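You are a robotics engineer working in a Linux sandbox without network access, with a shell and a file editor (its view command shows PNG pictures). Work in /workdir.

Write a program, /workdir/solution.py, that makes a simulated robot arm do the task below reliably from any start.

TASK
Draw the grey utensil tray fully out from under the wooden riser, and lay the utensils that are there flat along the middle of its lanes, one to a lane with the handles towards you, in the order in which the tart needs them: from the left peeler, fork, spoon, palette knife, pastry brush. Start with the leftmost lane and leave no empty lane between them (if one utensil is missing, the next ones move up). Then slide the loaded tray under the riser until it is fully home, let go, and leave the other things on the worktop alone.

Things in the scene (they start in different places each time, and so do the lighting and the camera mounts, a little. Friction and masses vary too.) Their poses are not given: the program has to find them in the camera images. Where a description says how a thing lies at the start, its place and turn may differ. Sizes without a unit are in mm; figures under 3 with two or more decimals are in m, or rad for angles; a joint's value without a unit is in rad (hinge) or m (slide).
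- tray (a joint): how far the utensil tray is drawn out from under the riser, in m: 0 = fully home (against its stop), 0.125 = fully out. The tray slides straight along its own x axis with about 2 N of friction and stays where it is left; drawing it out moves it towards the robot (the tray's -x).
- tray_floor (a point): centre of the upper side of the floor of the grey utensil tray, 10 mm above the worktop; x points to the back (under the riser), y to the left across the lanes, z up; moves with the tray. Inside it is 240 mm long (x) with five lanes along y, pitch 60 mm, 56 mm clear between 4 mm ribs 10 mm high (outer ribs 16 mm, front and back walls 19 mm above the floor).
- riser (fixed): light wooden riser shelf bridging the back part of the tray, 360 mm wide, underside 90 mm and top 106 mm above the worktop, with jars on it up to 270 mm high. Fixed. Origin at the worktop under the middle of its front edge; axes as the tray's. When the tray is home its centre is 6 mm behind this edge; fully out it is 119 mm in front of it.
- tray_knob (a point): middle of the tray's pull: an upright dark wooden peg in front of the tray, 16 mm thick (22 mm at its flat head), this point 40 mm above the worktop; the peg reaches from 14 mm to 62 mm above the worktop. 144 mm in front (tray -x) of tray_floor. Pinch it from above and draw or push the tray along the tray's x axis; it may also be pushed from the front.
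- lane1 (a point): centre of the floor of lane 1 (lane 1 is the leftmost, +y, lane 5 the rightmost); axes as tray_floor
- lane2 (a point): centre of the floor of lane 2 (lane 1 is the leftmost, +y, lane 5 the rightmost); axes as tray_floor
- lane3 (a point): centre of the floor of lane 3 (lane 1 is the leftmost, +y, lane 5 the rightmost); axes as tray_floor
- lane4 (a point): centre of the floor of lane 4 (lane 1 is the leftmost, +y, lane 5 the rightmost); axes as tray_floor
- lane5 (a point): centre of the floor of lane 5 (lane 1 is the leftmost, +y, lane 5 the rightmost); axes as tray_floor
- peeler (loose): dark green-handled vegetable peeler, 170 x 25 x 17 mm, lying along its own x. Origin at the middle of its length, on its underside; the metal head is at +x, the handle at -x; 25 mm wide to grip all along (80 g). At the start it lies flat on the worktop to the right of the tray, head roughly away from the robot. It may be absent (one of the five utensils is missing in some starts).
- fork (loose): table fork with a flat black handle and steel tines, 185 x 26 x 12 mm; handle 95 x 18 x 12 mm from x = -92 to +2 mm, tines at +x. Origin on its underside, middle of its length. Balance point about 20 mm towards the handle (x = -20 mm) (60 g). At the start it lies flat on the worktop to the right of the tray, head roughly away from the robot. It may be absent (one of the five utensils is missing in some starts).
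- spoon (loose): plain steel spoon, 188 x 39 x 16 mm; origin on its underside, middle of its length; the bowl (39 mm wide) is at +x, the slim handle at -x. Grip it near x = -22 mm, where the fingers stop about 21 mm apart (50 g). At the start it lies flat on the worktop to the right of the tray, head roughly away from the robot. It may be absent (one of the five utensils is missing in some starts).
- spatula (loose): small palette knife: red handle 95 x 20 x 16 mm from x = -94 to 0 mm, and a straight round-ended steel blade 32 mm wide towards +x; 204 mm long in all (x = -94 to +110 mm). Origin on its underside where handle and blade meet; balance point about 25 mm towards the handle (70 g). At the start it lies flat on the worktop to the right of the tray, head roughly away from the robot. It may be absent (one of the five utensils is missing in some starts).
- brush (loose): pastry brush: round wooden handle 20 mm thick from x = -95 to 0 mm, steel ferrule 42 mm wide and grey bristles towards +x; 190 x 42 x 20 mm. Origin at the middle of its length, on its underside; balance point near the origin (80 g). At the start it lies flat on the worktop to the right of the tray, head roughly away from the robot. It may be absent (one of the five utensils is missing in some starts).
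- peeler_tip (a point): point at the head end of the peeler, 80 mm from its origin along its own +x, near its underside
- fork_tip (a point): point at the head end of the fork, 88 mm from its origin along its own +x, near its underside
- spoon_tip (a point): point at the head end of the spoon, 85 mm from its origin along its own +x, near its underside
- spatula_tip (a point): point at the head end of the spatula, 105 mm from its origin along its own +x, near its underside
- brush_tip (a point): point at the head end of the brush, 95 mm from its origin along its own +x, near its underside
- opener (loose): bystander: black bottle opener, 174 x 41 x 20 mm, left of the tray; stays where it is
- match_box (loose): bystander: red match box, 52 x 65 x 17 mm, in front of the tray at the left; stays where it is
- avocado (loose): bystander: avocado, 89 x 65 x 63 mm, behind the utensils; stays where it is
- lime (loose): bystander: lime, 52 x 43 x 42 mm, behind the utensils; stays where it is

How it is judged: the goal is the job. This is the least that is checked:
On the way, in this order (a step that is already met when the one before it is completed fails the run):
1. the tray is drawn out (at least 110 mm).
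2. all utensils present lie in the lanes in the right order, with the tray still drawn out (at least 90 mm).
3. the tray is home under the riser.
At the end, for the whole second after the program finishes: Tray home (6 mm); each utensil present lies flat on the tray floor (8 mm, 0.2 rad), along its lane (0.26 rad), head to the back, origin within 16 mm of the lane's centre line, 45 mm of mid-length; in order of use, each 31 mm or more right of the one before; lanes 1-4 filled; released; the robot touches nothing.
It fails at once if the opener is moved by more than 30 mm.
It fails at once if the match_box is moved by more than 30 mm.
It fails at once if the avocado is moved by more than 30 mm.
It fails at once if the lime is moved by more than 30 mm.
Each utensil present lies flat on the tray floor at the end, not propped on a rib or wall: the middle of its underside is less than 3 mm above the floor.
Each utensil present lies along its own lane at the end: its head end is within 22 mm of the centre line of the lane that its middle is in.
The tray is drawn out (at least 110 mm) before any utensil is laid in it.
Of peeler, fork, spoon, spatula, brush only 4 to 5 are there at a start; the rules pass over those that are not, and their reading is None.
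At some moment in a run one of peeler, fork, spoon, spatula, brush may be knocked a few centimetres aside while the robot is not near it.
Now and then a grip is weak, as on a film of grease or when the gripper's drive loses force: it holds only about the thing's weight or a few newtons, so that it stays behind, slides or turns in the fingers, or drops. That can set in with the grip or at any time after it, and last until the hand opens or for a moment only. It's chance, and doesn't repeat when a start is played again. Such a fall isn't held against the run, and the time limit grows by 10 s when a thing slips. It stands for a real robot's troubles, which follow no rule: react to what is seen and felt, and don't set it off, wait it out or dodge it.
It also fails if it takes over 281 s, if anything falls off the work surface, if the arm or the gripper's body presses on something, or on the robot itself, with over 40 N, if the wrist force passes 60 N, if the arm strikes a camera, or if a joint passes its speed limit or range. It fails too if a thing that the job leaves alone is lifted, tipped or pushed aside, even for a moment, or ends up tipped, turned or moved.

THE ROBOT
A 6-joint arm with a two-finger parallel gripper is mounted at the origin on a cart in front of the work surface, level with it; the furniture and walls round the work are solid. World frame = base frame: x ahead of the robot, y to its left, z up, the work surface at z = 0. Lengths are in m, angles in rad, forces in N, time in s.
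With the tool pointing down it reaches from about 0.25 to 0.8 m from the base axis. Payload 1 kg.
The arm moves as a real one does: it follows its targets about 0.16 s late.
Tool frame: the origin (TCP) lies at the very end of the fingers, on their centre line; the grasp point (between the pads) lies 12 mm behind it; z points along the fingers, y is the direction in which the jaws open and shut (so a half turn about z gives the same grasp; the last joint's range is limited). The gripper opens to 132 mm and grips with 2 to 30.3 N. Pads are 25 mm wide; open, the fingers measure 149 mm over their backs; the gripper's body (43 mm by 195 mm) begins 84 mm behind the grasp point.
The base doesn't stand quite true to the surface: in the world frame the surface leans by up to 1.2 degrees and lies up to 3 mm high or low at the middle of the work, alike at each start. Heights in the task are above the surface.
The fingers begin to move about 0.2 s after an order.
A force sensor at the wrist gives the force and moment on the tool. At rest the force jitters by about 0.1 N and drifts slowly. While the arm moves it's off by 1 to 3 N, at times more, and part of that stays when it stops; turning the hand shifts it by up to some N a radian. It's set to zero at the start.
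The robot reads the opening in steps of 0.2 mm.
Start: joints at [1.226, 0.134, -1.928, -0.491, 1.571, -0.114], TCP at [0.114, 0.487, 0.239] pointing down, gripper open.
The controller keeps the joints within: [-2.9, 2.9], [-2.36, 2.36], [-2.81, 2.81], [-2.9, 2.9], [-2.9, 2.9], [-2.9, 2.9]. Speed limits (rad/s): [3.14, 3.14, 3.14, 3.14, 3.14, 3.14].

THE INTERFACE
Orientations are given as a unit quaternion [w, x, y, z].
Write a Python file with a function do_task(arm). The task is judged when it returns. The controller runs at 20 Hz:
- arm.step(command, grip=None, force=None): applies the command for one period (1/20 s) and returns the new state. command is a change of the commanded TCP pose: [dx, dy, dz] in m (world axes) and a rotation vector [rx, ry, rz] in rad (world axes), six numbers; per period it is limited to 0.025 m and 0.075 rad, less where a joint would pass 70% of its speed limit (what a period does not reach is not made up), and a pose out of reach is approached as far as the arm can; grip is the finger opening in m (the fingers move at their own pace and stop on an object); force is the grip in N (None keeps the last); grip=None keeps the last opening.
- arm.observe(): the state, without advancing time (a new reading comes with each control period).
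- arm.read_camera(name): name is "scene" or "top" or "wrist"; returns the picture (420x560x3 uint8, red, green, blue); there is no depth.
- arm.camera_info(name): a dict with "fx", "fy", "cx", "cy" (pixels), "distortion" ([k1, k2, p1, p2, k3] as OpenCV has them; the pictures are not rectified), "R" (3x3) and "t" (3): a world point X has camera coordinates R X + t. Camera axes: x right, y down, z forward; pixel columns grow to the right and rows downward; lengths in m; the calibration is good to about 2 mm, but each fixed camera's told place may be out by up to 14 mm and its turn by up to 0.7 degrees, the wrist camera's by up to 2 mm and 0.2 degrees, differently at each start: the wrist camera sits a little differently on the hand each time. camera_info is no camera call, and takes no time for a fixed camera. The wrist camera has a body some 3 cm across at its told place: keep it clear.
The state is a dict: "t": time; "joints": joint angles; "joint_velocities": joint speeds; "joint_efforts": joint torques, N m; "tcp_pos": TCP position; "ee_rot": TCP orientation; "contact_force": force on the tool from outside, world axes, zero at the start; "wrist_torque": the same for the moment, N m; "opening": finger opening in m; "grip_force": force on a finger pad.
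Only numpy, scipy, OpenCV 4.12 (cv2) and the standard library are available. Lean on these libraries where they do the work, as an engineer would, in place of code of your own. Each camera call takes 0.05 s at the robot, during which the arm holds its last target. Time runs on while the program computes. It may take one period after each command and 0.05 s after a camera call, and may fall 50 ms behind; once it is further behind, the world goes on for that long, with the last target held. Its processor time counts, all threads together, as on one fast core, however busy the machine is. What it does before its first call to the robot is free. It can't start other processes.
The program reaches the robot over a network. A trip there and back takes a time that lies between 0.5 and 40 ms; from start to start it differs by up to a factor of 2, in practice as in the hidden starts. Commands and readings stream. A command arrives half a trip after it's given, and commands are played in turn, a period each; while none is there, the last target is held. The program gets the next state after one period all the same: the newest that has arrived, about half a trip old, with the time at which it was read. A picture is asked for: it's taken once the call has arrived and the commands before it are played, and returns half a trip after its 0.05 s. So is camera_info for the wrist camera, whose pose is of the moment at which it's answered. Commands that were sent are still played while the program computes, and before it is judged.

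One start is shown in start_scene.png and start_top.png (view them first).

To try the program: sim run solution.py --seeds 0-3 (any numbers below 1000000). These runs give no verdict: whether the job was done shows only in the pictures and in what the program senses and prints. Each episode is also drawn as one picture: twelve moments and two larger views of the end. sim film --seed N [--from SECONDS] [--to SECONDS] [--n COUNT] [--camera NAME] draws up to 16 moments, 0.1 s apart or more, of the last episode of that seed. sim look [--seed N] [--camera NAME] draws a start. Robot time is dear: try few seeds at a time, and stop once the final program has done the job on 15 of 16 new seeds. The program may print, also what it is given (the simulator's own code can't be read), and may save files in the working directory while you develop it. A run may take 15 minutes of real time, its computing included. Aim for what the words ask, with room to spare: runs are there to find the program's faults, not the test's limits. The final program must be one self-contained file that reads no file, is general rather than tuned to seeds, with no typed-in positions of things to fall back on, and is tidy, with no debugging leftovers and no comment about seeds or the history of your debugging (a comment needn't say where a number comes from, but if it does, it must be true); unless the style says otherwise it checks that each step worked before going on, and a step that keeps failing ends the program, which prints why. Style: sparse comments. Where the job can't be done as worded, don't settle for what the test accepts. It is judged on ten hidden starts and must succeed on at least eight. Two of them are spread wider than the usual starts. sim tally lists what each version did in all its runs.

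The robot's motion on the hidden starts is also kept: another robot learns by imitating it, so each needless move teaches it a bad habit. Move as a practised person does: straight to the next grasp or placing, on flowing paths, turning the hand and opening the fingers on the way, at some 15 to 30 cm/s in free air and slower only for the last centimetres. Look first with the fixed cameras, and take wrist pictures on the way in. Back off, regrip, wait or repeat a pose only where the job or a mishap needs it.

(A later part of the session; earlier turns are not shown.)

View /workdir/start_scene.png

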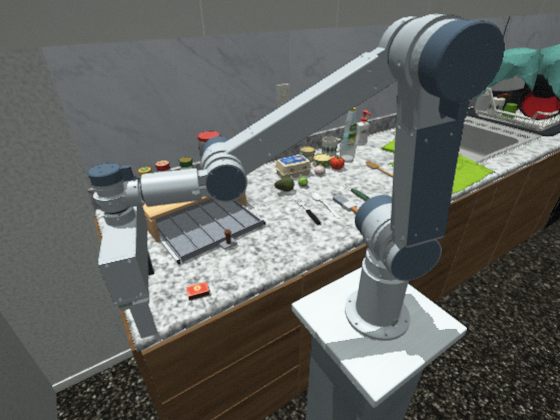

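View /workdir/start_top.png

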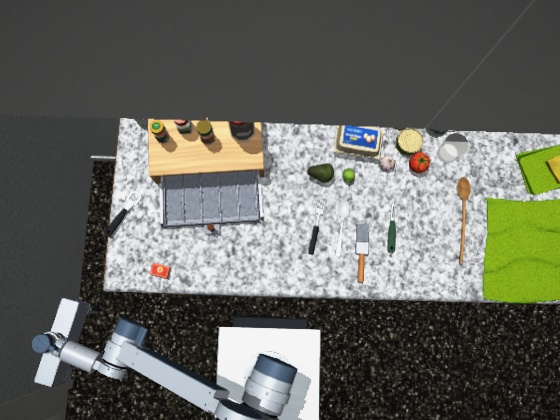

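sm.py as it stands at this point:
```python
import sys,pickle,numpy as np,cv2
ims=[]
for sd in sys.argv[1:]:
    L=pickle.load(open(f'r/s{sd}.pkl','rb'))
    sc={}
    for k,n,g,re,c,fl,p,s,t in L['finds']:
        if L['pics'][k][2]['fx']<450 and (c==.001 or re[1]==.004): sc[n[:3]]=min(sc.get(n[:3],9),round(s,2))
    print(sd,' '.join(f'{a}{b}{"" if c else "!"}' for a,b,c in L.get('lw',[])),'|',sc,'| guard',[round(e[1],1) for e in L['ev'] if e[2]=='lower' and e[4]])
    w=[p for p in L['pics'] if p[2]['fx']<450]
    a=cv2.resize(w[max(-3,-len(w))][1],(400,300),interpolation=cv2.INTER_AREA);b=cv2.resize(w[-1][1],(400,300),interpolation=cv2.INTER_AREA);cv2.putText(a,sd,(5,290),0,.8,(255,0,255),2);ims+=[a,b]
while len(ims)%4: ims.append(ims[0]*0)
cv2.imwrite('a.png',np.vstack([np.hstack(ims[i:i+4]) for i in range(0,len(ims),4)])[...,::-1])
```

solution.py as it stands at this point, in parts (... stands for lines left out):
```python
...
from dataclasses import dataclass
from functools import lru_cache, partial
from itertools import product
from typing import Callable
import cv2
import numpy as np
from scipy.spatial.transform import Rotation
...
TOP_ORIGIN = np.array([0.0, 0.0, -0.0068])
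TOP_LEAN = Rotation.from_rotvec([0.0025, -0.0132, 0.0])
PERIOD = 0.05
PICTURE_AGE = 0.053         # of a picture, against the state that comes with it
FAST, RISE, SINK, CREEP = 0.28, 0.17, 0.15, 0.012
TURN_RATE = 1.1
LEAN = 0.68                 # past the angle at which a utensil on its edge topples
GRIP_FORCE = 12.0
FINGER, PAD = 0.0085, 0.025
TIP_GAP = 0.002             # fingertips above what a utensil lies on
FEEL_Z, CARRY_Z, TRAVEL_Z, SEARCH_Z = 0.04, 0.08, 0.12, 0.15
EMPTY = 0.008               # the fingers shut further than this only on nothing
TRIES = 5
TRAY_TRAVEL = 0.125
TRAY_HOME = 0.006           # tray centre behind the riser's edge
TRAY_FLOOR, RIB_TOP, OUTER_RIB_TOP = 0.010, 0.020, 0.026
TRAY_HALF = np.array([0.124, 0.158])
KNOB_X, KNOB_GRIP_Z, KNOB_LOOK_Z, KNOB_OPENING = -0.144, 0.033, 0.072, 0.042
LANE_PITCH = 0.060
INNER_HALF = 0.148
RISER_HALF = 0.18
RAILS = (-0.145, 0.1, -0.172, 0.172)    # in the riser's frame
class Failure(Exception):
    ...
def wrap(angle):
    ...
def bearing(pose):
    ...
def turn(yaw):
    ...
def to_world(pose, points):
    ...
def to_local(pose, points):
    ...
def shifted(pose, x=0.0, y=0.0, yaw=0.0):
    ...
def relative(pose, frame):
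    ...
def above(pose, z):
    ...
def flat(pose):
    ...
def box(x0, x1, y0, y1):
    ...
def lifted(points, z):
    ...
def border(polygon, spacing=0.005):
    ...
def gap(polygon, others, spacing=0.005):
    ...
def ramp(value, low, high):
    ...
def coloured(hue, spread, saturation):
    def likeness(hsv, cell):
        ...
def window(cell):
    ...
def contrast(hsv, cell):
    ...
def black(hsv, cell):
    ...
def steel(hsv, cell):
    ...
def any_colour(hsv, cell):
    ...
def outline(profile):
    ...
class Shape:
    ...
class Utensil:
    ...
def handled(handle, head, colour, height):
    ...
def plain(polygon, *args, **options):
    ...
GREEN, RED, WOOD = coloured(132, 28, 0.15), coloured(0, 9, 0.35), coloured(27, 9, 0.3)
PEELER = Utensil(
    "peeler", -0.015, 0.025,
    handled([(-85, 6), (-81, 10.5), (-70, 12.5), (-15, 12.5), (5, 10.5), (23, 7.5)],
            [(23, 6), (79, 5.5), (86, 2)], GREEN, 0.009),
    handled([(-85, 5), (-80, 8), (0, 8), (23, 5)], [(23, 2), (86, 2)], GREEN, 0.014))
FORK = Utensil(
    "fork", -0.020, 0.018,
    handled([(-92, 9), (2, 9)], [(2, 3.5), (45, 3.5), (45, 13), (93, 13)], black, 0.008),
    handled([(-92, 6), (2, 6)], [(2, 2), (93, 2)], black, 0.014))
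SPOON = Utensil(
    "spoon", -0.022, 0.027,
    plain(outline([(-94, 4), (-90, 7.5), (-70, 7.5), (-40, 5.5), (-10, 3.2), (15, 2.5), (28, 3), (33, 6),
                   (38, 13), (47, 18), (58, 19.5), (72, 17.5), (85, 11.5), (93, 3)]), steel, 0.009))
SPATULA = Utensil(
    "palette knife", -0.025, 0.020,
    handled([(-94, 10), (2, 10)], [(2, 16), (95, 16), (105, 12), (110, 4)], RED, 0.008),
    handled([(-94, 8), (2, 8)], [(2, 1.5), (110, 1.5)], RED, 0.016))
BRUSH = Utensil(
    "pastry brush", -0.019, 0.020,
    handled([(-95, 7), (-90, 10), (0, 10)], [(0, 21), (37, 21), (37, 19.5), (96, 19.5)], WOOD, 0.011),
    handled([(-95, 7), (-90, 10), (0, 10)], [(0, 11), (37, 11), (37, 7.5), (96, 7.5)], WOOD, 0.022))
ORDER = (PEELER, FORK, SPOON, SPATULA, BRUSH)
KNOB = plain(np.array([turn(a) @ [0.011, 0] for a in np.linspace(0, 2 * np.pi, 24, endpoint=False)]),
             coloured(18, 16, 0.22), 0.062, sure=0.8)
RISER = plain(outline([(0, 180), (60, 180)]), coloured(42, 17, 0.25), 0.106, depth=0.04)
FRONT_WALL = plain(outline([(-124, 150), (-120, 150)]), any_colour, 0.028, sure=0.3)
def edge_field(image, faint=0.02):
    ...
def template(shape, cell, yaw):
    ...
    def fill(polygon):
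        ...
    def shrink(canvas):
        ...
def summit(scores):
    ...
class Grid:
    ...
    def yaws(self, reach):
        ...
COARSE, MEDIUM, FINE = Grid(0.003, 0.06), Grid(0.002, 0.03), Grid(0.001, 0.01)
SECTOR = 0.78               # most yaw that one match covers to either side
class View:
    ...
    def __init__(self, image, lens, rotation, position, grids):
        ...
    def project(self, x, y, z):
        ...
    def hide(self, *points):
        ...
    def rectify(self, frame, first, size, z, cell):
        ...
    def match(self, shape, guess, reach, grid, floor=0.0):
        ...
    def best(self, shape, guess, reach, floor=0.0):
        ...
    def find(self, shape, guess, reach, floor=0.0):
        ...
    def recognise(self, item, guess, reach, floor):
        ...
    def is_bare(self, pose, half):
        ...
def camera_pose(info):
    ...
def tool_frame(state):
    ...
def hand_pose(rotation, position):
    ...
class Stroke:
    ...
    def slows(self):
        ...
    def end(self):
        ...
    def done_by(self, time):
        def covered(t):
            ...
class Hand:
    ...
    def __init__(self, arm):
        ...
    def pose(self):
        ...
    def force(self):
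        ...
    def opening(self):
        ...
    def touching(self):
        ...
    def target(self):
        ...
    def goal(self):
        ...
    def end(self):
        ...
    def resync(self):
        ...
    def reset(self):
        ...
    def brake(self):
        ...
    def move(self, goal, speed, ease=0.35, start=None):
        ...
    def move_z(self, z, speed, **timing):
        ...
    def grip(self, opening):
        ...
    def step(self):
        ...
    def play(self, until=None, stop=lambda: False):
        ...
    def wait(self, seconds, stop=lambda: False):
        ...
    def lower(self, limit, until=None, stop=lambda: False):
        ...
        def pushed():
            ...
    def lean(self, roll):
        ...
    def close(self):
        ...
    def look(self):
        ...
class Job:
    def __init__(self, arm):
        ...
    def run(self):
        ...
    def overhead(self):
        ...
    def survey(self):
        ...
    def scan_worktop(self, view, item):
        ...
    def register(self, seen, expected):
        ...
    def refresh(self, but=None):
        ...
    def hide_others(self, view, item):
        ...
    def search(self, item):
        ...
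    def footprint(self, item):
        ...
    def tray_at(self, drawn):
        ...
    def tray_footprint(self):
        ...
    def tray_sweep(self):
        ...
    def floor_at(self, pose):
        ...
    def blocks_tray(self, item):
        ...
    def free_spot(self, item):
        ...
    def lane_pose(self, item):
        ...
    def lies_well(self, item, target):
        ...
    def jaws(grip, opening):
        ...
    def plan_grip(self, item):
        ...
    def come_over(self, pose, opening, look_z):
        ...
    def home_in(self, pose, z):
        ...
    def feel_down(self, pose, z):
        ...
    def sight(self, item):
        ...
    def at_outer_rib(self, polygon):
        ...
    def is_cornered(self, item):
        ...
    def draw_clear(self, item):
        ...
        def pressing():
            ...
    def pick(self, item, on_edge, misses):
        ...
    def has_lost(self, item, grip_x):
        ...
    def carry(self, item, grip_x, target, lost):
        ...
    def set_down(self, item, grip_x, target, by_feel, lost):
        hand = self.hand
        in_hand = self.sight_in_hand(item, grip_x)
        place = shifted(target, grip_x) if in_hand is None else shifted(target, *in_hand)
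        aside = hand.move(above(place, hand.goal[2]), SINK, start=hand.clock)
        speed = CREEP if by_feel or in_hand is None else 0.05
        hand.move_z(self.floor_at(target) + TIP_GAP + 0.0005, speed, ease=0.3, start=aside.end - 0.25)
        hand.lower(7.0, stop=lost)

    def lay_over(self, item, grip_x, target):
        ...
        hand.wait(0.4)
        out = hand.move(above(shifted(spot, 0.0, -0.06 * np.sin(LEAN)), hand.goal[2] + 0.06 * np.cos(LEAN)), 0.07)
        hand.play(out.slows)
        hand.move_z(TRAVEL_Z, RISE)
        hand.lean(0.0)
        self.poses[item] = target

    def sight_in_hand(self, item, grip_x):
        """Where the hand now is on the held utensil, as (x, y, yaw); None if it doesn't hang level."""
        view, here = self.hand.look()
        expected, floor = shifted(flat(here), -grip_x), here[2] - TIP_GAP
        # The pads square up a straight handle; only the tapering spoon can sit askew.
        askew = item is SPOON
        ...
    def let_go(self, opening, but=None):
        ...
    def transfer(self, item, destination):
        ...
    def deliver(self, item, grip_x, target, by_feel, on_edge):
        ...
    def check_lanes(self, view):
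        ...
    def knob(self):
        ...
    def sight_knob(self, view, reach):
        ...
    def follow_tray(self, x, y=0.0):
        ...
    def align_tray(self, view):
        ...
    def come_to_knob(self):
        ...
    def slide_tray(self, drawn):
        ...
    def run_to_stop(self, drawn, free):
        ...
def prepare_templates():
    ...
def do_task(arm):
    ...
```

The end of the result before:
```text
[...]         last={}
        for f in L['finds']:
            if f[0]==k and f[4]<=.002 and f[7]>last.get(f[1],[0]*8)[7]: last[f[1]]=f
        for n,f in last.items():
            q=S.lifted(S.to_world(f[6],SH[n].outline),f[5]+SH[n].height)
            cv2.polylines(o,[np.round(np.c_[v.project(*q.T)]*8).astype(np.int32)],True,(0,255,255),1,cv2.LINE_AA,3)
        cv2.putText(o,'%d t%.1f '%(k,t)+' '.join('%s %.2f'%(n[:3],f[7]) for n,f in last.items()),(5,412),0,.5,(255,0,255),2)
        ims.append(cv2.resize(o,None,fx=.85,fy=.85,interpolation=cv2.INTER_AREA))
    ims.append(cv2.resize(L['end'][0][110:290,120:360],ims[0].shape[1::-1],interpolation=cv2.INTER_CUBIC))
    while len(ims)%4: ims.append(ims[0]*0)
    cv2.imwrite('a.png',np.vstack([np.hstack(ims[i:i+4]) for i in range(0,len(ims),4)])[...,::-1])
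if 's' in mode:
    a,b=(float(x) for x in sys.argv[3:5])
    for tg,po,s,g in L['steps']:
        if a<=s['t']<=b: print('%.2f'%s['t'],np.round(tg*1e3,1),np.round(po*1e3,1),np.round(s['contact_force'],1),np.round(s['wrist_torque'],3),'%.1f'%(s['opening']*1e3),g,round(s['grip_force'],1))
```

```bash
cd /workdir && cat > cmp.py <<'E'
import pickle,numpy as np,cv2
L=pickle.load(open('r/s12.pkl','rb'))
tops=[(p[0],p[1]) for p in L['pics'] if p[2]['fx']>450]+[(99,L['end'][0])]
ims=[]
for t,im in tops:
    c=cv2.resize(im[110:240,280:480],None,fx=2.4,fy=2.4,interpolation=cv2.INTER_CUBIC)
    cv2.putText(c,'%.1f'%t,(5,300),0,.7,(255,0,255),2);ims.append(c)
while len(ims)%3: ims.append(ims[0]*0)
cv2.imwrite('b.png',np.vstack([np.hstack(ims[i:i+3]) for i in range(0,len(ims),3)])[...,::-1])
E
python3 cmp.py; python3 an.py 12 p 26 34
```

View /workdir/b.png

View /workdir/a.png

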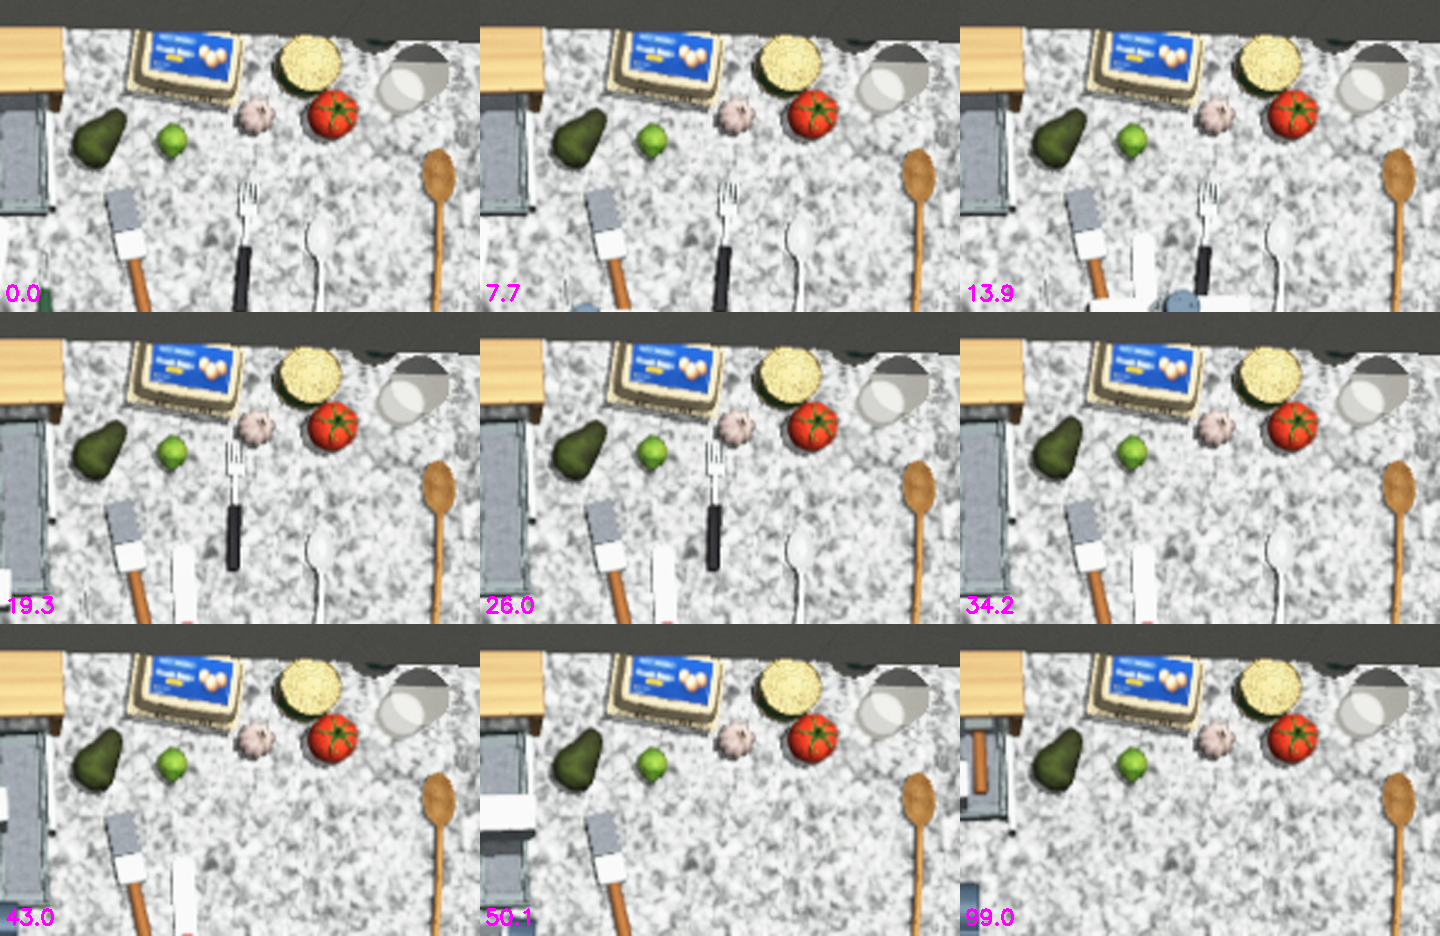

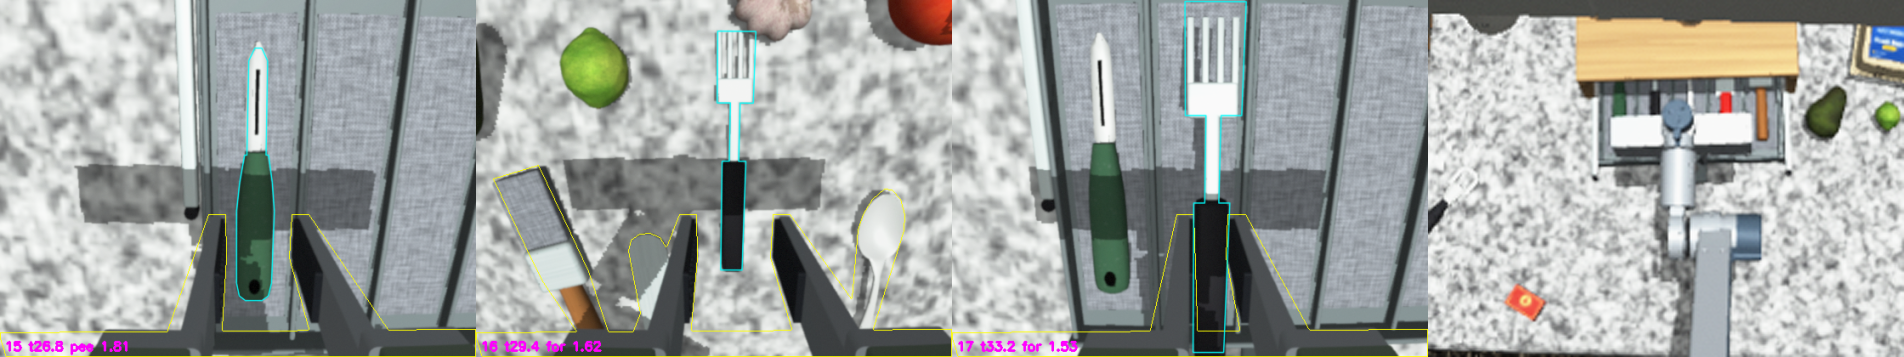

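```bash
cd /workdir && python3 an.py 12 s 30.6 33.3 | cut -c1-150; sim film --seed 12 --from 30.7 --to 32.6 --n 16 --camera scene
```

```text
30.62 [ 568.6 -346.     2.   -51.4] [ 568.6 -345.9    2.8  -51.7] [-0.8 -0.4 -0.2] [-0.082  0.021  0.015] 17.8 0.0 12.0
30.67 [ 568.6 -346.     2.   -51.4] [ 568.6 -345.9    2.8  -51.7] [-0.4  0.4 -0.2] [-0.023  0.001  0.007] 17.8 0.0 12.0
30.72 [ 568.6 -346.     2.1  -51.4] [ 568.7 -345.9    2.8  -51.7] [-0.4  0.3 -0.2] [-0.01   0.     0.009] 17.8 0.0 12.0
30.77 [ 568.6 -346.     2.7  -51.4] [ 568.7 -345.9    2.8  -51.7] [-0.4  0.3 -0.3] [-0.    -0.002  0.014] 17.8 0.0 12.0
30.82 [ 568.6 -346.     4.2  -51.4] [ 568.6 -345.9    2.9  -51.7] [-0.4  0.4 -0.5] [-0.01  -0.004  0.018] 17.8 0.0 12.0
30.87 [ 568.6 -346.     7.   -51.4] [ 568.7 -345.9    2.9  -51.7] [-0.4  0.4 -0.5] [-0.004 -0.003  0.024] 17.8 0.0 12.0
30.92 [ 568.6 -346.    11.3  -51.4] [ 568.7 -345.9    2.8  -51.6] [-0.4  0.3 -0.4] [-0.005 -0.01   0.02 ] 17.8 0.0 12.0
30.97 [ 568.6 -346.    17.   -51.4] [ 568.6 -345.8    2.9  -51.7] [-0.1 -0.3  0.1] [-0.042 -0.064  0.   ] 17.8 0.0 12.0
31.02 [ 568.6 -346.    23.9  -51.4] [ 568.  -345.4    3.6  -51.7] [-0.4  0.6 -2. ] [-0.004  0.009  0.016] 17.8 0.0 12.0
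31.07 [ 568.6 -345.7   31.8  -51.3] [ 568.  -345.4    7.   -51.7] [-0.9 -0.4 -0.5] [0.017 0.056 0.012] 17.8 0.0 12.0
31.12 [ 568.5 -344.5   40.3  -51.1] [ 568.6 -345.8   13.   -51.7] [ 0.2  0.6 -0.9] [0.009 0.033 0.015] 17.8 0.0 12.0
31.17 [ 568.4 -341.7   48.7  -50.5] [ 569.4 -346.3   20.8  -51.7] [ 0.5  1.6 -0.6] [-0.016  0.005  0.011] 17.8 0.0 12.0
31.22 [ 568.2 -337.1   56.7  -49.4] [ 569.8 -346.4   29.4  -51.7] [ 0.6  1.3 -0.2] [-0.01   0.007  0.015] 17.8 0.0 12.0
31.27 [ 567.9 -330.3   63.9  -47.9] [ 569.6 -346.2   38.2  -53. ] [ 1.3  1.2 -0.2] [-0.019  0.003  0.016] 17.8 0.0 12.0
31.32 [ 567.5 -321.4   69.8  -45.9] [ 569.  -345.2   46.8  -54.9] [ 0.   0.5 -0.1] [-0.049  0.017  0.001] 17.8 0.0 12.0
31.37 [ 567.  -310.5   74.3  -43.5] [ 568.5 -342.2   55.   -55.9] [-0.4 -1.1  1.5] [-0.071  0.006  0.01 ] 17.8 0.0 12.0
31.42 [ 566.4 -298.    77.4  -40.7] [ 568.2 -336.9   62.6  -55.8] [-0.4 -1.2  1.3] [-0.066  0.009 -0.   ] 17.8 0.0 12.0
31.47 [ 565.8 -284.4   79.1  -37.7] [ 568.  -329.3   69.1  -54.6] [-0.4 -0.9  1.2] [-0.062 -0.001  0.004] 17.8 0.0 12.0
31.52 [ 565.2 -270.5   79.9  -34.6] [ 567.7 -319.5   74.3  -52.7] [-0.6 -1.   0.7] [-0.05  -0.024  0.009] 17.8 0.0 12.0
31.57 [ 564.6 -256.5   80.   -31.5] [ 566.8 -307.6   77.7  -50.1] [-1.  -1.3  1.7] [-0.016  0.018  0.004] 17.8 0.0 12.0
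31.62 [ 563.9 -242.5   80.   -28.4] [ 566.3 -294.8   80.   -47. ] [-0.  -0.7  1.4] [-0.023 -0.     0.012] 17.8 0.0 12.0
31.67 [ 563.3 -228.5   80.   -25.3] [ 565.8 -281.2   81.3  -43.7] [ 0.1 -1.2  1.1] [-0.016 -0.001  0.011] 17.8 0.0 12.0
31.72 [ 562.7 -214.5   80.   -22.2] [ 565.2 -267.2   81.9  -40.3] [ 0.2 -0.5 -0.5] [ 0.003 -0.002  0.008] 17.8 0.0 12.0
31.77 [ 562.  -200.6   80.   -19.1] [ 564.6 -253.    82.   -36.9] [ 0.5 -0.6 -0. ] [-0.001 -0.008  0.009] 17.8 0.0 12.0
31.82 [ 561.4 -186.6   80.   -16. ] [ 564.1 -238.9   82.   -33.6] [ 1.1 -1.3 -0.4] [0.    0.003 0.006] 17.8 0.0 12.0
31.87 [ 560.8 -172.6   80.   -12.9] [ 563.5 -224.8   81.9  -30.4] [-0.1  1.1 -0. ] [-0.004  0.006  0.004] 17.8 0.0 12.0
31.92 [ 560.1 -158.6   80.    -9.8] [ 563.  -210.7   81.9  -27.3] [ 0.1 -2.2 -0.5] [ 0.014 -0.011  0.008] 17.8 0.0 12.0
31.97 [ 559.5 -144.6   80.    -6.7] [ 562.4 -196.7   81.9  -24.2] [-0.4 -0.4 -1.2] [ 0.007 -0.007  0.015] 17.8 0.0 12.0
32.02 [ 558.9 -130.6   80.    -3.6] [ 561.9 -182.8   81.9  -21.2] [-0.1 -0.4 -1.4] [-0.007 -0.002  0.015] 17.8 0.0 12.0
32.07 [ 558.2 -116.6   80.    -0.4] [ 561.4 -168.8   81.9  -18. ] [-0.6  0.9  0.5] [0.011 0.001 0.007] 17.8 0.0 12.0
32.12 [ 557.6 -102.7   80.     2.7] [ 560.8 -154.7   81.9  -14.9] [0.9 0.8 0.6] [ 0.01  -0.017  0.01 ] 17.8 0.0 12.0
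32.17 [557.  -88.7  80.    5.8] [ 560.3 -140.6   81.9  -11.8] [ 0.4 -1.   0.4] [ 0.006 -0.005  0.015] 17.8 0.0 12.0
32.22 [556.4 -74.7  80.    8.9] [ 559.7 -126.6   81.9   -8.7] [-1.  -1.4 -0. ] [ 0.01  -0.004  0.005] 17.8 0.0 12.0
32.27 [555.7 -60.7  80.   12. ] [ 559.2 -112.6   81.8   -5.5] [-0.6 -0.9  2. ] [ 0.001 -0.01   0.018] 17.8 0.0 12.0
32.32 [555.1 -46.7  80.   15.1] [558.7 -98.6  81.9  -2.4] [-0.8 -0.7  0.4] [-0.004  0.     0.009] 17.8 0.0 12.0
32.37 [554.5 -32.7  80.   18.2] [558.1 -84.6  81.8   0.7] [-1.1 -0.9 -1.5] [ 0.002 -0.004  0.008] 17.8 0.0 12.0
32.42 [553.8 -18.7  80.   21.3] [557.6 -70.5  81.8   3.8] [-0.5  1.8 -0.1] [ 0.003 -0.011  0.025] 17.8 0.0 12.0
32.47 [553.2  -4.8  80.   24.4] [557.  -56.5  81.8   6.9] [ 0.1 -0.9 -1.2] [-0.015  0.001  0.014] 17.8 0.0 12.0
32.52 [552.6   9.2  80.   27.5] [556.5 -42.5  81.8  10. ] [ 0.4 -0.4 -2. ] [-0.015  0.008  0.012] 17.8 0.0 12.0
32.57 [551.9  23.2  80.   30.6] [555.9 -28.5  81.8  13.1] [-0.1  0.7 -0.7] [-0.005  0.006  0.011] 17.8 0.0 12.0
32.62 [551.3  37.2  80.   33.7] [555.4 -14.5  81.8  16.2] [-0.7  1.2  0.6] [ 0.003 -0.004  0.003] 17.8 0.0 12.0
32.67 [550.7  51.2  80.   36.9] [554.8  -0.5  81.8  19.4] [-1.8  1.4 -0.1] [0.009 0.006 0.006] 17.8 0.0 12.0
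32.72 [550.   65.2  80.   40. ] [554.2  13.5  81.8  22.5] [-1.   1.4 -1. ] [ 0.004 -0.005  0.004] 17.8 0.0 12.0
32.77 [549.4  78.8  80.   43. ] [553.7  27.6  81.8  25.6] [-1.   0.9 -1.3] [-0.    -0.028  0.015] 17.8 0.0 12.0
32.82 [548.9  91.6  79.6  45.8] [552.8  41.6  81.8  28.7] [ 0.4 -0.4  0.5] [-0.006 -0.002  0.01 ] 17.8 0.0 12.0
32.87 [548.3 102.9  78.2  48.3] [551.5  55.5  81.8  32. ] [ 1.1  0.5 -0.5] [0.002 0.005 0.008] 17.8 0.0 12.0
32.92 [547.9 112.2  75.2  50.4] [550.3  69.1  82.   35.3] [-0.5  0.1 -0.3] [0.015 0.018 0.01 ] 17.8 0.0 12.0
32.97 [547.6 119.5  70.5  52. ] [549.9  82.   82.6  38.8] [-1.8  0.9  0.1] [0.034 0.002 0.011] 17.8 0.0 12.0
33.02 [547.4 124.5  64.6  53.2] [549.6  93.8  82.   42. ] [-0.9  1.5  0.4] [0.052 0.001 0.012] 17.8 0.0 12.0
33.07 [547.2 127.6  58.1  53.8] [549.3 104.   79.9  45. ] [-1.2  0.5  0.8] [0.059 0.017 0.007] 17.8 0.0 12.0
33.12 [547.2 129.1  51.9  54.2] [549.2 112.2  76.3  47.3] [0.1 1.5 0.7] [ 0.048 -0.006  0.015] 17.8 0.0 12.0
33.17 [547.1 129.6  46.7  54.3] [549.  118.6  71.   49.3] [ 0.9  0.9 -1. ] [ 0.053 -0.009  0.018] 17.8 0.0 12.0
33.22 [547.1 129.6  42.9  54.3] [548.5 123.   64.2  50.8] [-0.   0.6  0.4] [ 0.048 -0.01   0.007] 17.8 0.0 12.0
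picture: /workdir/pics/part_2_12.png
```

View /workdir/pics/part_2_12.png

```bash
cd /workdir && sim film --seed 12 --from 31.2 --to 32.7 --n 16 --camera wrist
```

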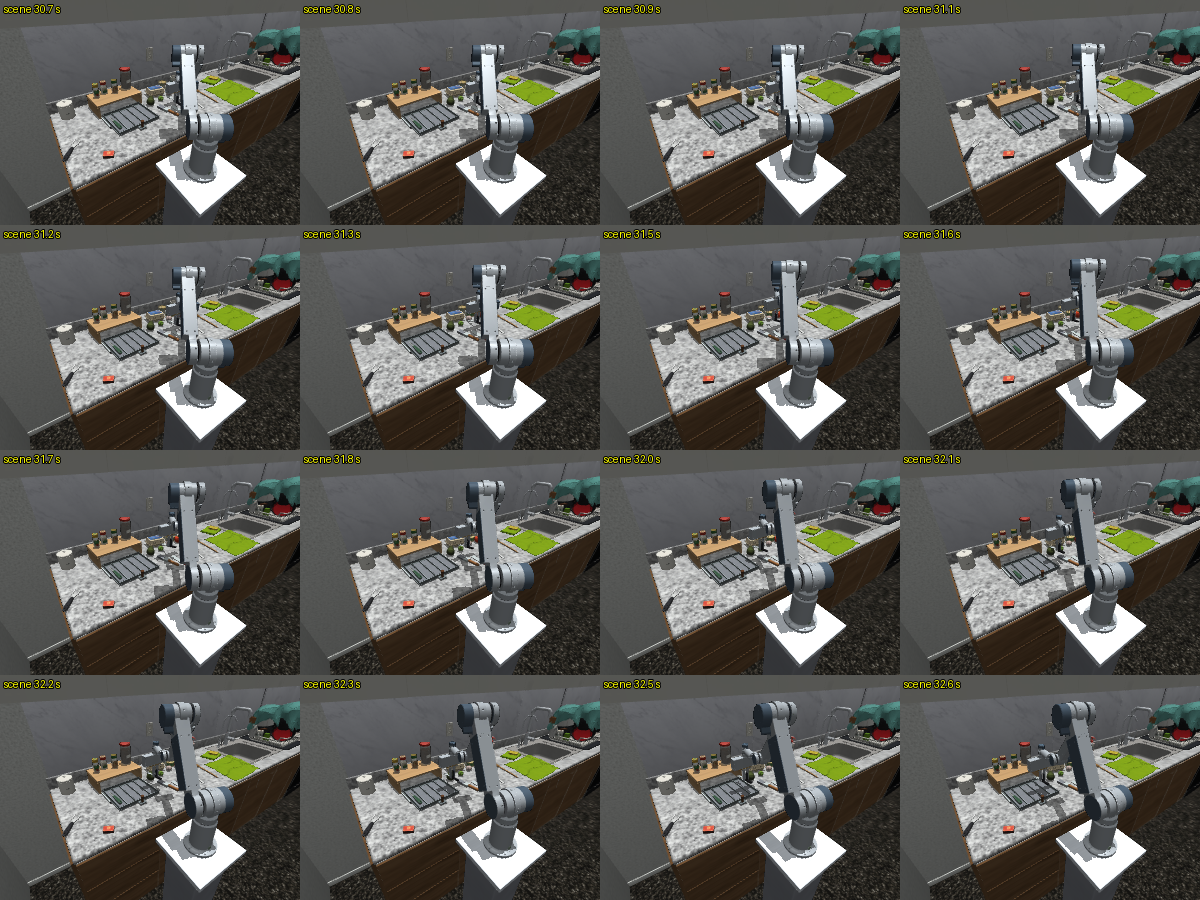

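```text
picture: /workdir/pics/part_3_12.png
```

View /workdir/pics/part_3_12.png

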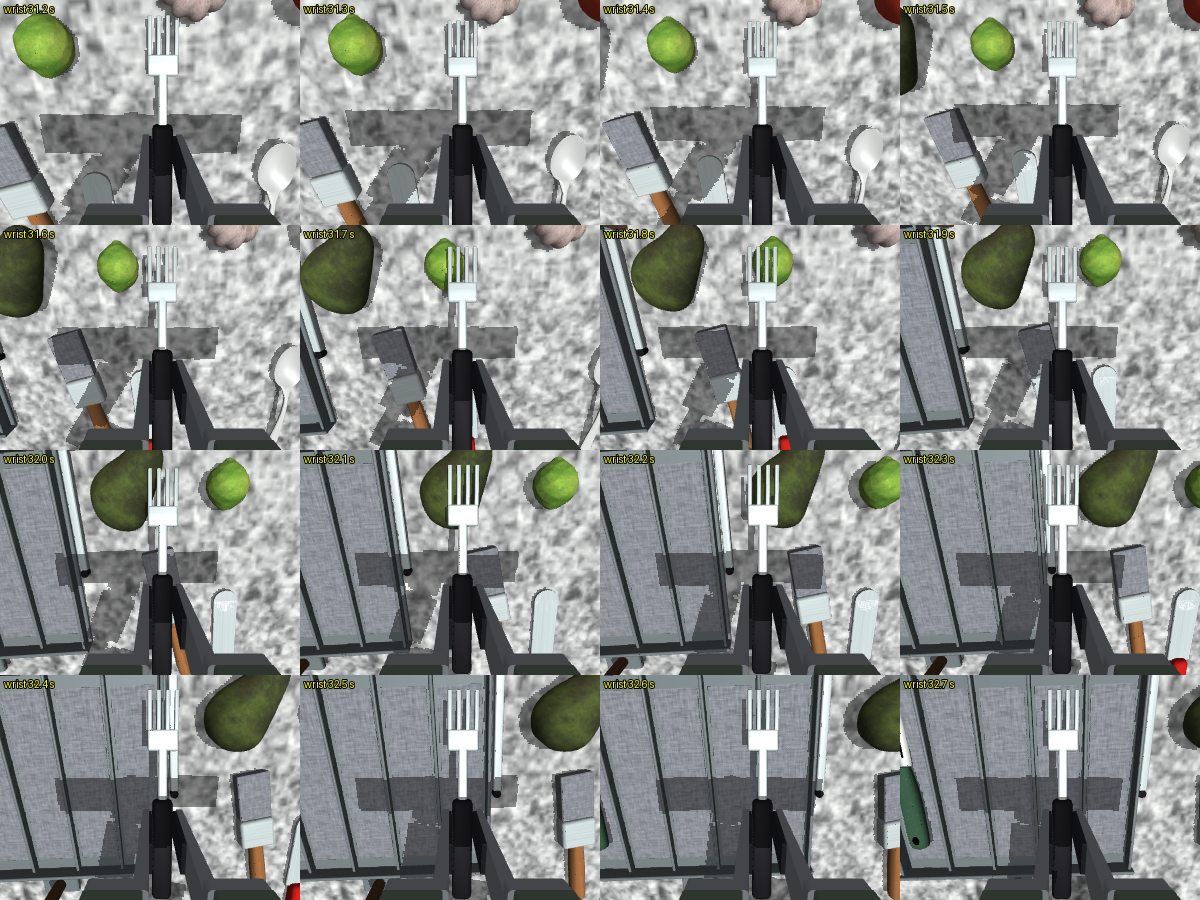

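```bash
cd /workdir && ls r t | head -150 | tr '\n' ' '; cat ev3.py; cat > dr.py <<'E'
import pickle,numpy as np,cv2,solution as S
rows={}
for sd in [12,30,31,32,33,34,35,36,37,60,61,62,63,64,65]:
    L=pickle.load(open(f'r/s{sd}.pkl','rb'))
    done=set()
    for e in L['ev']:
        if e[2]=='sight_in_hand' and e[3][0] not in done:
            done.add(e[3][0])
            for k,p in enumerate(L['pics']):
                if abs(p[0]-e[0])<1e-6 and p[2]['fx']<450:
                    u=[u for u in S.ORDER if u.name==e[3][0]][0]
                    f=[f for f in L['finds'] if f[0]==k][-1]
                    v=S.View(p[1],p[2],p[3],p[4],None);o=p[1].copy()
                    q=S.lifted(S.to_world(f[2],u.shape.outline),f[5]+u.shape.height)
                    cv2.polylines(o,[np.round(np.c_[v.project(*q.T)]*8).astype(np.int32)],True,(0,255,255),1,cv2.LINE_AA,3)
                    c=o[0:260,245:365].copy();cv2.putText(c,str(sd),(2,250),0,.5,(255,0,255),2)
                    rows.setdefault(u.name,[]).append(c)
n=max(map(len,rows.values()))
cv2.imwrite('b.png',np.vstack([np.hstack(r+[r[0]*0]*(n-len(r))) for r in rows.values()])[...,::-1])
E
python3 dr.py
```

View /workdir/b.png

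```text
r: s0.pkl s12.pkl s15.pkl s16.pkl s24.pkl s30.pkl s31.pkl s32.pkl s33.pkl s34.pkl s35.pkl s36.pkl s37.pkl s40.pkl s41.pkl s42.pkl s43.pkl s44.pkl s45.pkl s46.pkl s47.pkl s48.pkl s49.pkl s50.pkl s53.pkl s60.pkl s61.pkl s62.pkl s63.pkl s64.pkl s65.pkl s95206.pkl  t: s00.pkl s01.pkl s02.pkl s03.pkl s04.pkl s05.pkl s06.pkl s07.pkl s08.pkl s09.pkl s10.pkl s11.pkl s12.pkl s13.pkl s14.pkl s15.pkl s16.pkl s17.pkl s18.pkl s19.pkl s20.pkl s21.pkl s22.pkl s23.pkl s24.pkl s25.pkl s26.pkl s27.pkl s28.pkl s29.pkl s30.pkl s31.pkl s32.pkl s33.pkl s34.pkl s35.pkl s36.pkl s37.pkl s38.pkl s39.pkl s40.pkl s41.pkl s42.pkl s43.pkl s44.pkl s45.pkl s46.pkl s47.pkl s48.pkl s49.pkl s50.pkl s51.pkl s52.pkl s53.pkl s54.pkl s55.pkl s56.pkl s57.pkl s58.pkl s59.pkl s60.pkl s61.pkl s62.pkl s63.pkl s64.pkl s65.pkl s66.pkl s67.pkl s68.pkl s69.pkl s70.pkl s71.pkl s72.pkl s73.pkl s74.pkl s75.pkl s76.pkl s77.pkl from solution import *
import pickle,glob,time
from lib0 import ortho
class A:
    def __init__(s,d): s.d=d
    def read_camera(s,n): return s.d[n][0]
    def camera_info(s,n): return s.d['top'][1]
    def observe(s): return dict(tcp_pos=np.array([.114,.487,.239]),ee_rot=np.array([0,.7838,.621,0]))
out=[];M=View.match;last={}
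def m(self,sh,*a,**k):
    r=M(self,sh,*a,**k);last[sh]=r[1];return r
View.match=m
for i,f in list(enumerate(sorted(glob.glob('t/s*.pkl'))))[0:]:
    d=pickle.load(open(f,'rb'));j=Job(A(d))
    try: j.survey()
    except Failure as e: print(e)
    print(i,' '.join('%.2f'%last[s] for s in [RISER,KNOB]+[u.shape for u in ORDER]),np.round(relative(j.tray,j.riser)[:2]*1e3),[u.name for u in j.poses if j.blocks_tray(u)],[tuple(np.round(np.array(j.plan_grip(u))*1e3).tolist()) for u in j.poses if j.plan_grip(u)[2]<.008 or j.plan_grip(u)[0]!=u.grip_x])
    o=ortho(*d['top'],.23,.75,-.65,.52,0.01,.0026)
    for P in [j.tray_sweep()]+[j.footprint(u) for u in j.poses if u is SPOON]: cv2.polylines(o,[np.c_[(.52-P[:,1])/.0026,(.75-P[:,0])/.0026].astype(np.int32)],True,(0,0,255))
    cv2.putText(o,str(i),(5,20),0,.7,(255,0,0),2);out.append(o)
```

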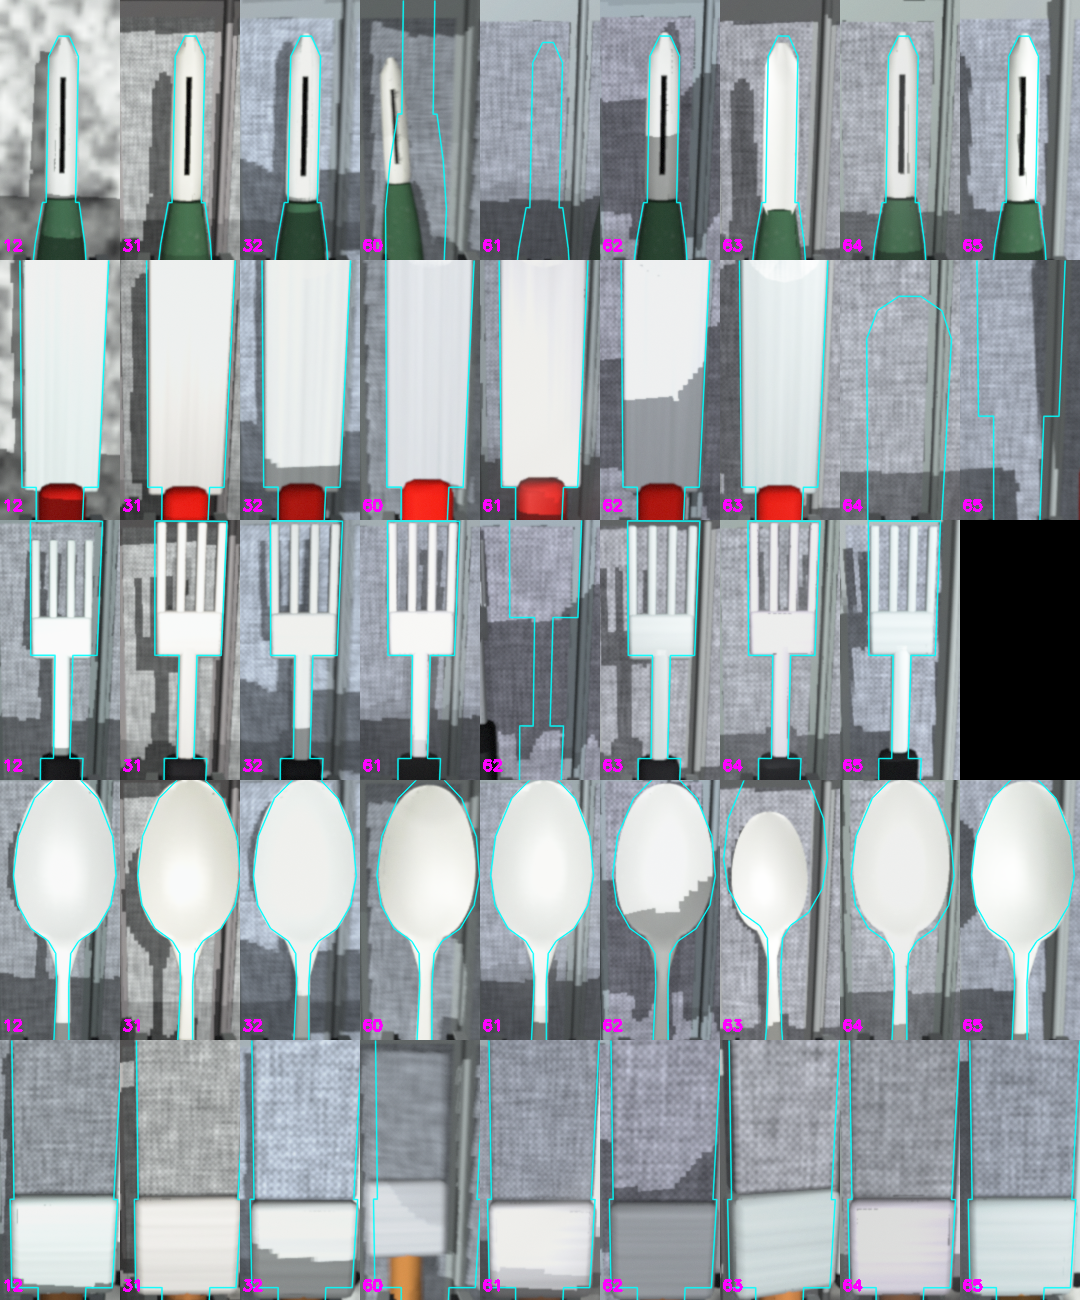

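```bash
cd /workdir && cat inj3.py; python3 an.py 63 e | head -50; python3 an.py 63 p 5 26
```

View /workdir/a.png

```text
_rng=[None];_open=[0];_plan={}
_st2=Hand.step
def step2(self):
    if _plan.get('f') and _plan['f'](self):
        _plan['f']=None;_open[0]=_plan['n'];_plan['w']=self.opening+.006;print('INJ %.1f'%_now[0],_plan['what'],np.round(self.pose,3))
    if _open[0]>0:
        _open[0]-=1;o=self.order;self.order=_plan['w'];_st2(self);self.order=o
    else: _st2(self)
Hand.step=step2
_carry=Job.carry;_rts=Job.run_to_stop;_done=set()
def rng(j):
    if _rng[0] is None: _rng[0]=np.random.default_rng(int(abs(j.top_lens['t'][1])*1e7))
    return _rng[0]
def carry(self,item,gx,target,bf):
    r=rng(self)
    if item not in _done and r.random()<.6:
        y0=self.hand.pose[1];y=target[1]-min(r.uniform(0.02,.28),.8*(target[1]-y0))
        _plan.update(f=lambda h:h.pose[1]>y-.05,n=5,what=item.name)
    _done.add(item)
    return _carry(self,item,gx,target,bf)
Job.carry=carry
def rts(self,drawn,free):
    if drawn not in _done and rng(self).random()<.15:
        t=_now[0]+rng(self).uniform(0,.7);_plan.update(f=lambda h:_now[0]>t,n=8,what='knob')
    _done.add(drawn)
    return _rts(self,drawn,free)
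Job.run_to_stop=rts
0.00-0.00 survey -> None
3.20-4.33 lower 7.0 -> False
3.20-6.88 slide_tray 0.125 -> None
4.33-4.72 close -> 0.020485
4.72-6.08 run_to_stop 0.125 [-0.0957  0.0129 -0.5826] -> True
6.08-6.38 let_go 0.042 -> None
6.88-9.74 sight peeler -> False
9.74-10.56 lower 7.0 -> False
9.74-10.96 pick peeler False 0 -> (-0.015, False)
10.56-10.96 close -> 0.025064
10.96-13.96 carry peeler -0.015 [0.4563 0.3217 0.0001] -> False
13.86-13.96 lower 7.0 12.882433898575997 -> False
13.96-15.16 sight peeler -> False
15.16-17.48 lower 4.0 -> False
15.16-17.88 pick peeler False 0 -> (-0.015, True)
17.48-17.88 close -> 0.024823
17.88-19.43 carry peeler -0.015 [0.4563 0.3217 0.0001] -> False
18.98-19.43 lower 7.0 17.934718205776555 -> False
19.43-19.43 sight_in_hand peeler -0.015 -> (-0.015, 0.0, 0.0)
19.43-21.60 lower 7.0 -> True
19.43-21.60 set_down peeler -0.015 [0.4563 0.3217 0.0001] True -> None
21.60-21.88 let_go 0.034823 peeler -> None
22.48-25.00 sight fork -> False
25.00-25.82 lower 7.0 -> False
25.00-26.22 pick fork False 0 -> (-0.02, False)
25.82-26.22 close -> 0.017834
26.22-28.67 carry fork -0.02 [0.4563 0.2617 0.0001] -> False
28.22-28.67 lower 7.0 26.843890299765985 -> False
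28.67-28.67 sight_in_hand fork -0.02 -> (-0.02, 0.0, 0.0)
28.67-29.64 lower 7.0 -> False
28.67-29.64 set_down fork -0.02 [0.4563 0.2617 0.0001] False -> None
29.64-29.91 let_go 0.027833999999999998 fork -> None
30.51-33.73 sight spoon -> False
33.73-34.54 lower 7.0 -> False
33.73-34.94 pick spoon False 0 -> (-0.022, False)
34.54-34.94 close -> 0.026992000000000002
34.94-38.09 carry spoon -0.022 [0.4573 0.2017 0.0001] -> False
37.64-38.09 lower 7.0 35.99027157071465 -> False
38.09-38.09 sight_in_hand spoon -0.022 -> None
38.09-38.32 lower 7.0 -> False
38.09-38.32 set_down spoon -0.022 [0.4573 0.2017 0.0001] False -> None
38.32-39.32 sight spoon -> False
39.32-42.65 sight palette knife -> False
42.65-43.47 lower 7.0 -> False
42.65-43.87 pick palette knife False 0 -> (-0.025, False)
43.47-43.87 close -> 0.020003
43.87-47.07 carry palette knife -0.025 [0.4488 0.1417 0.0001] -> False
46.62-47.07 lower 7.0 44.607731242361965 -> False
47.07-47.07 sight_in_hand palette knife -0.025 -> (-0.025, 0.0, 0.0)
47.07-48.03 lower 7.0 -> False
```

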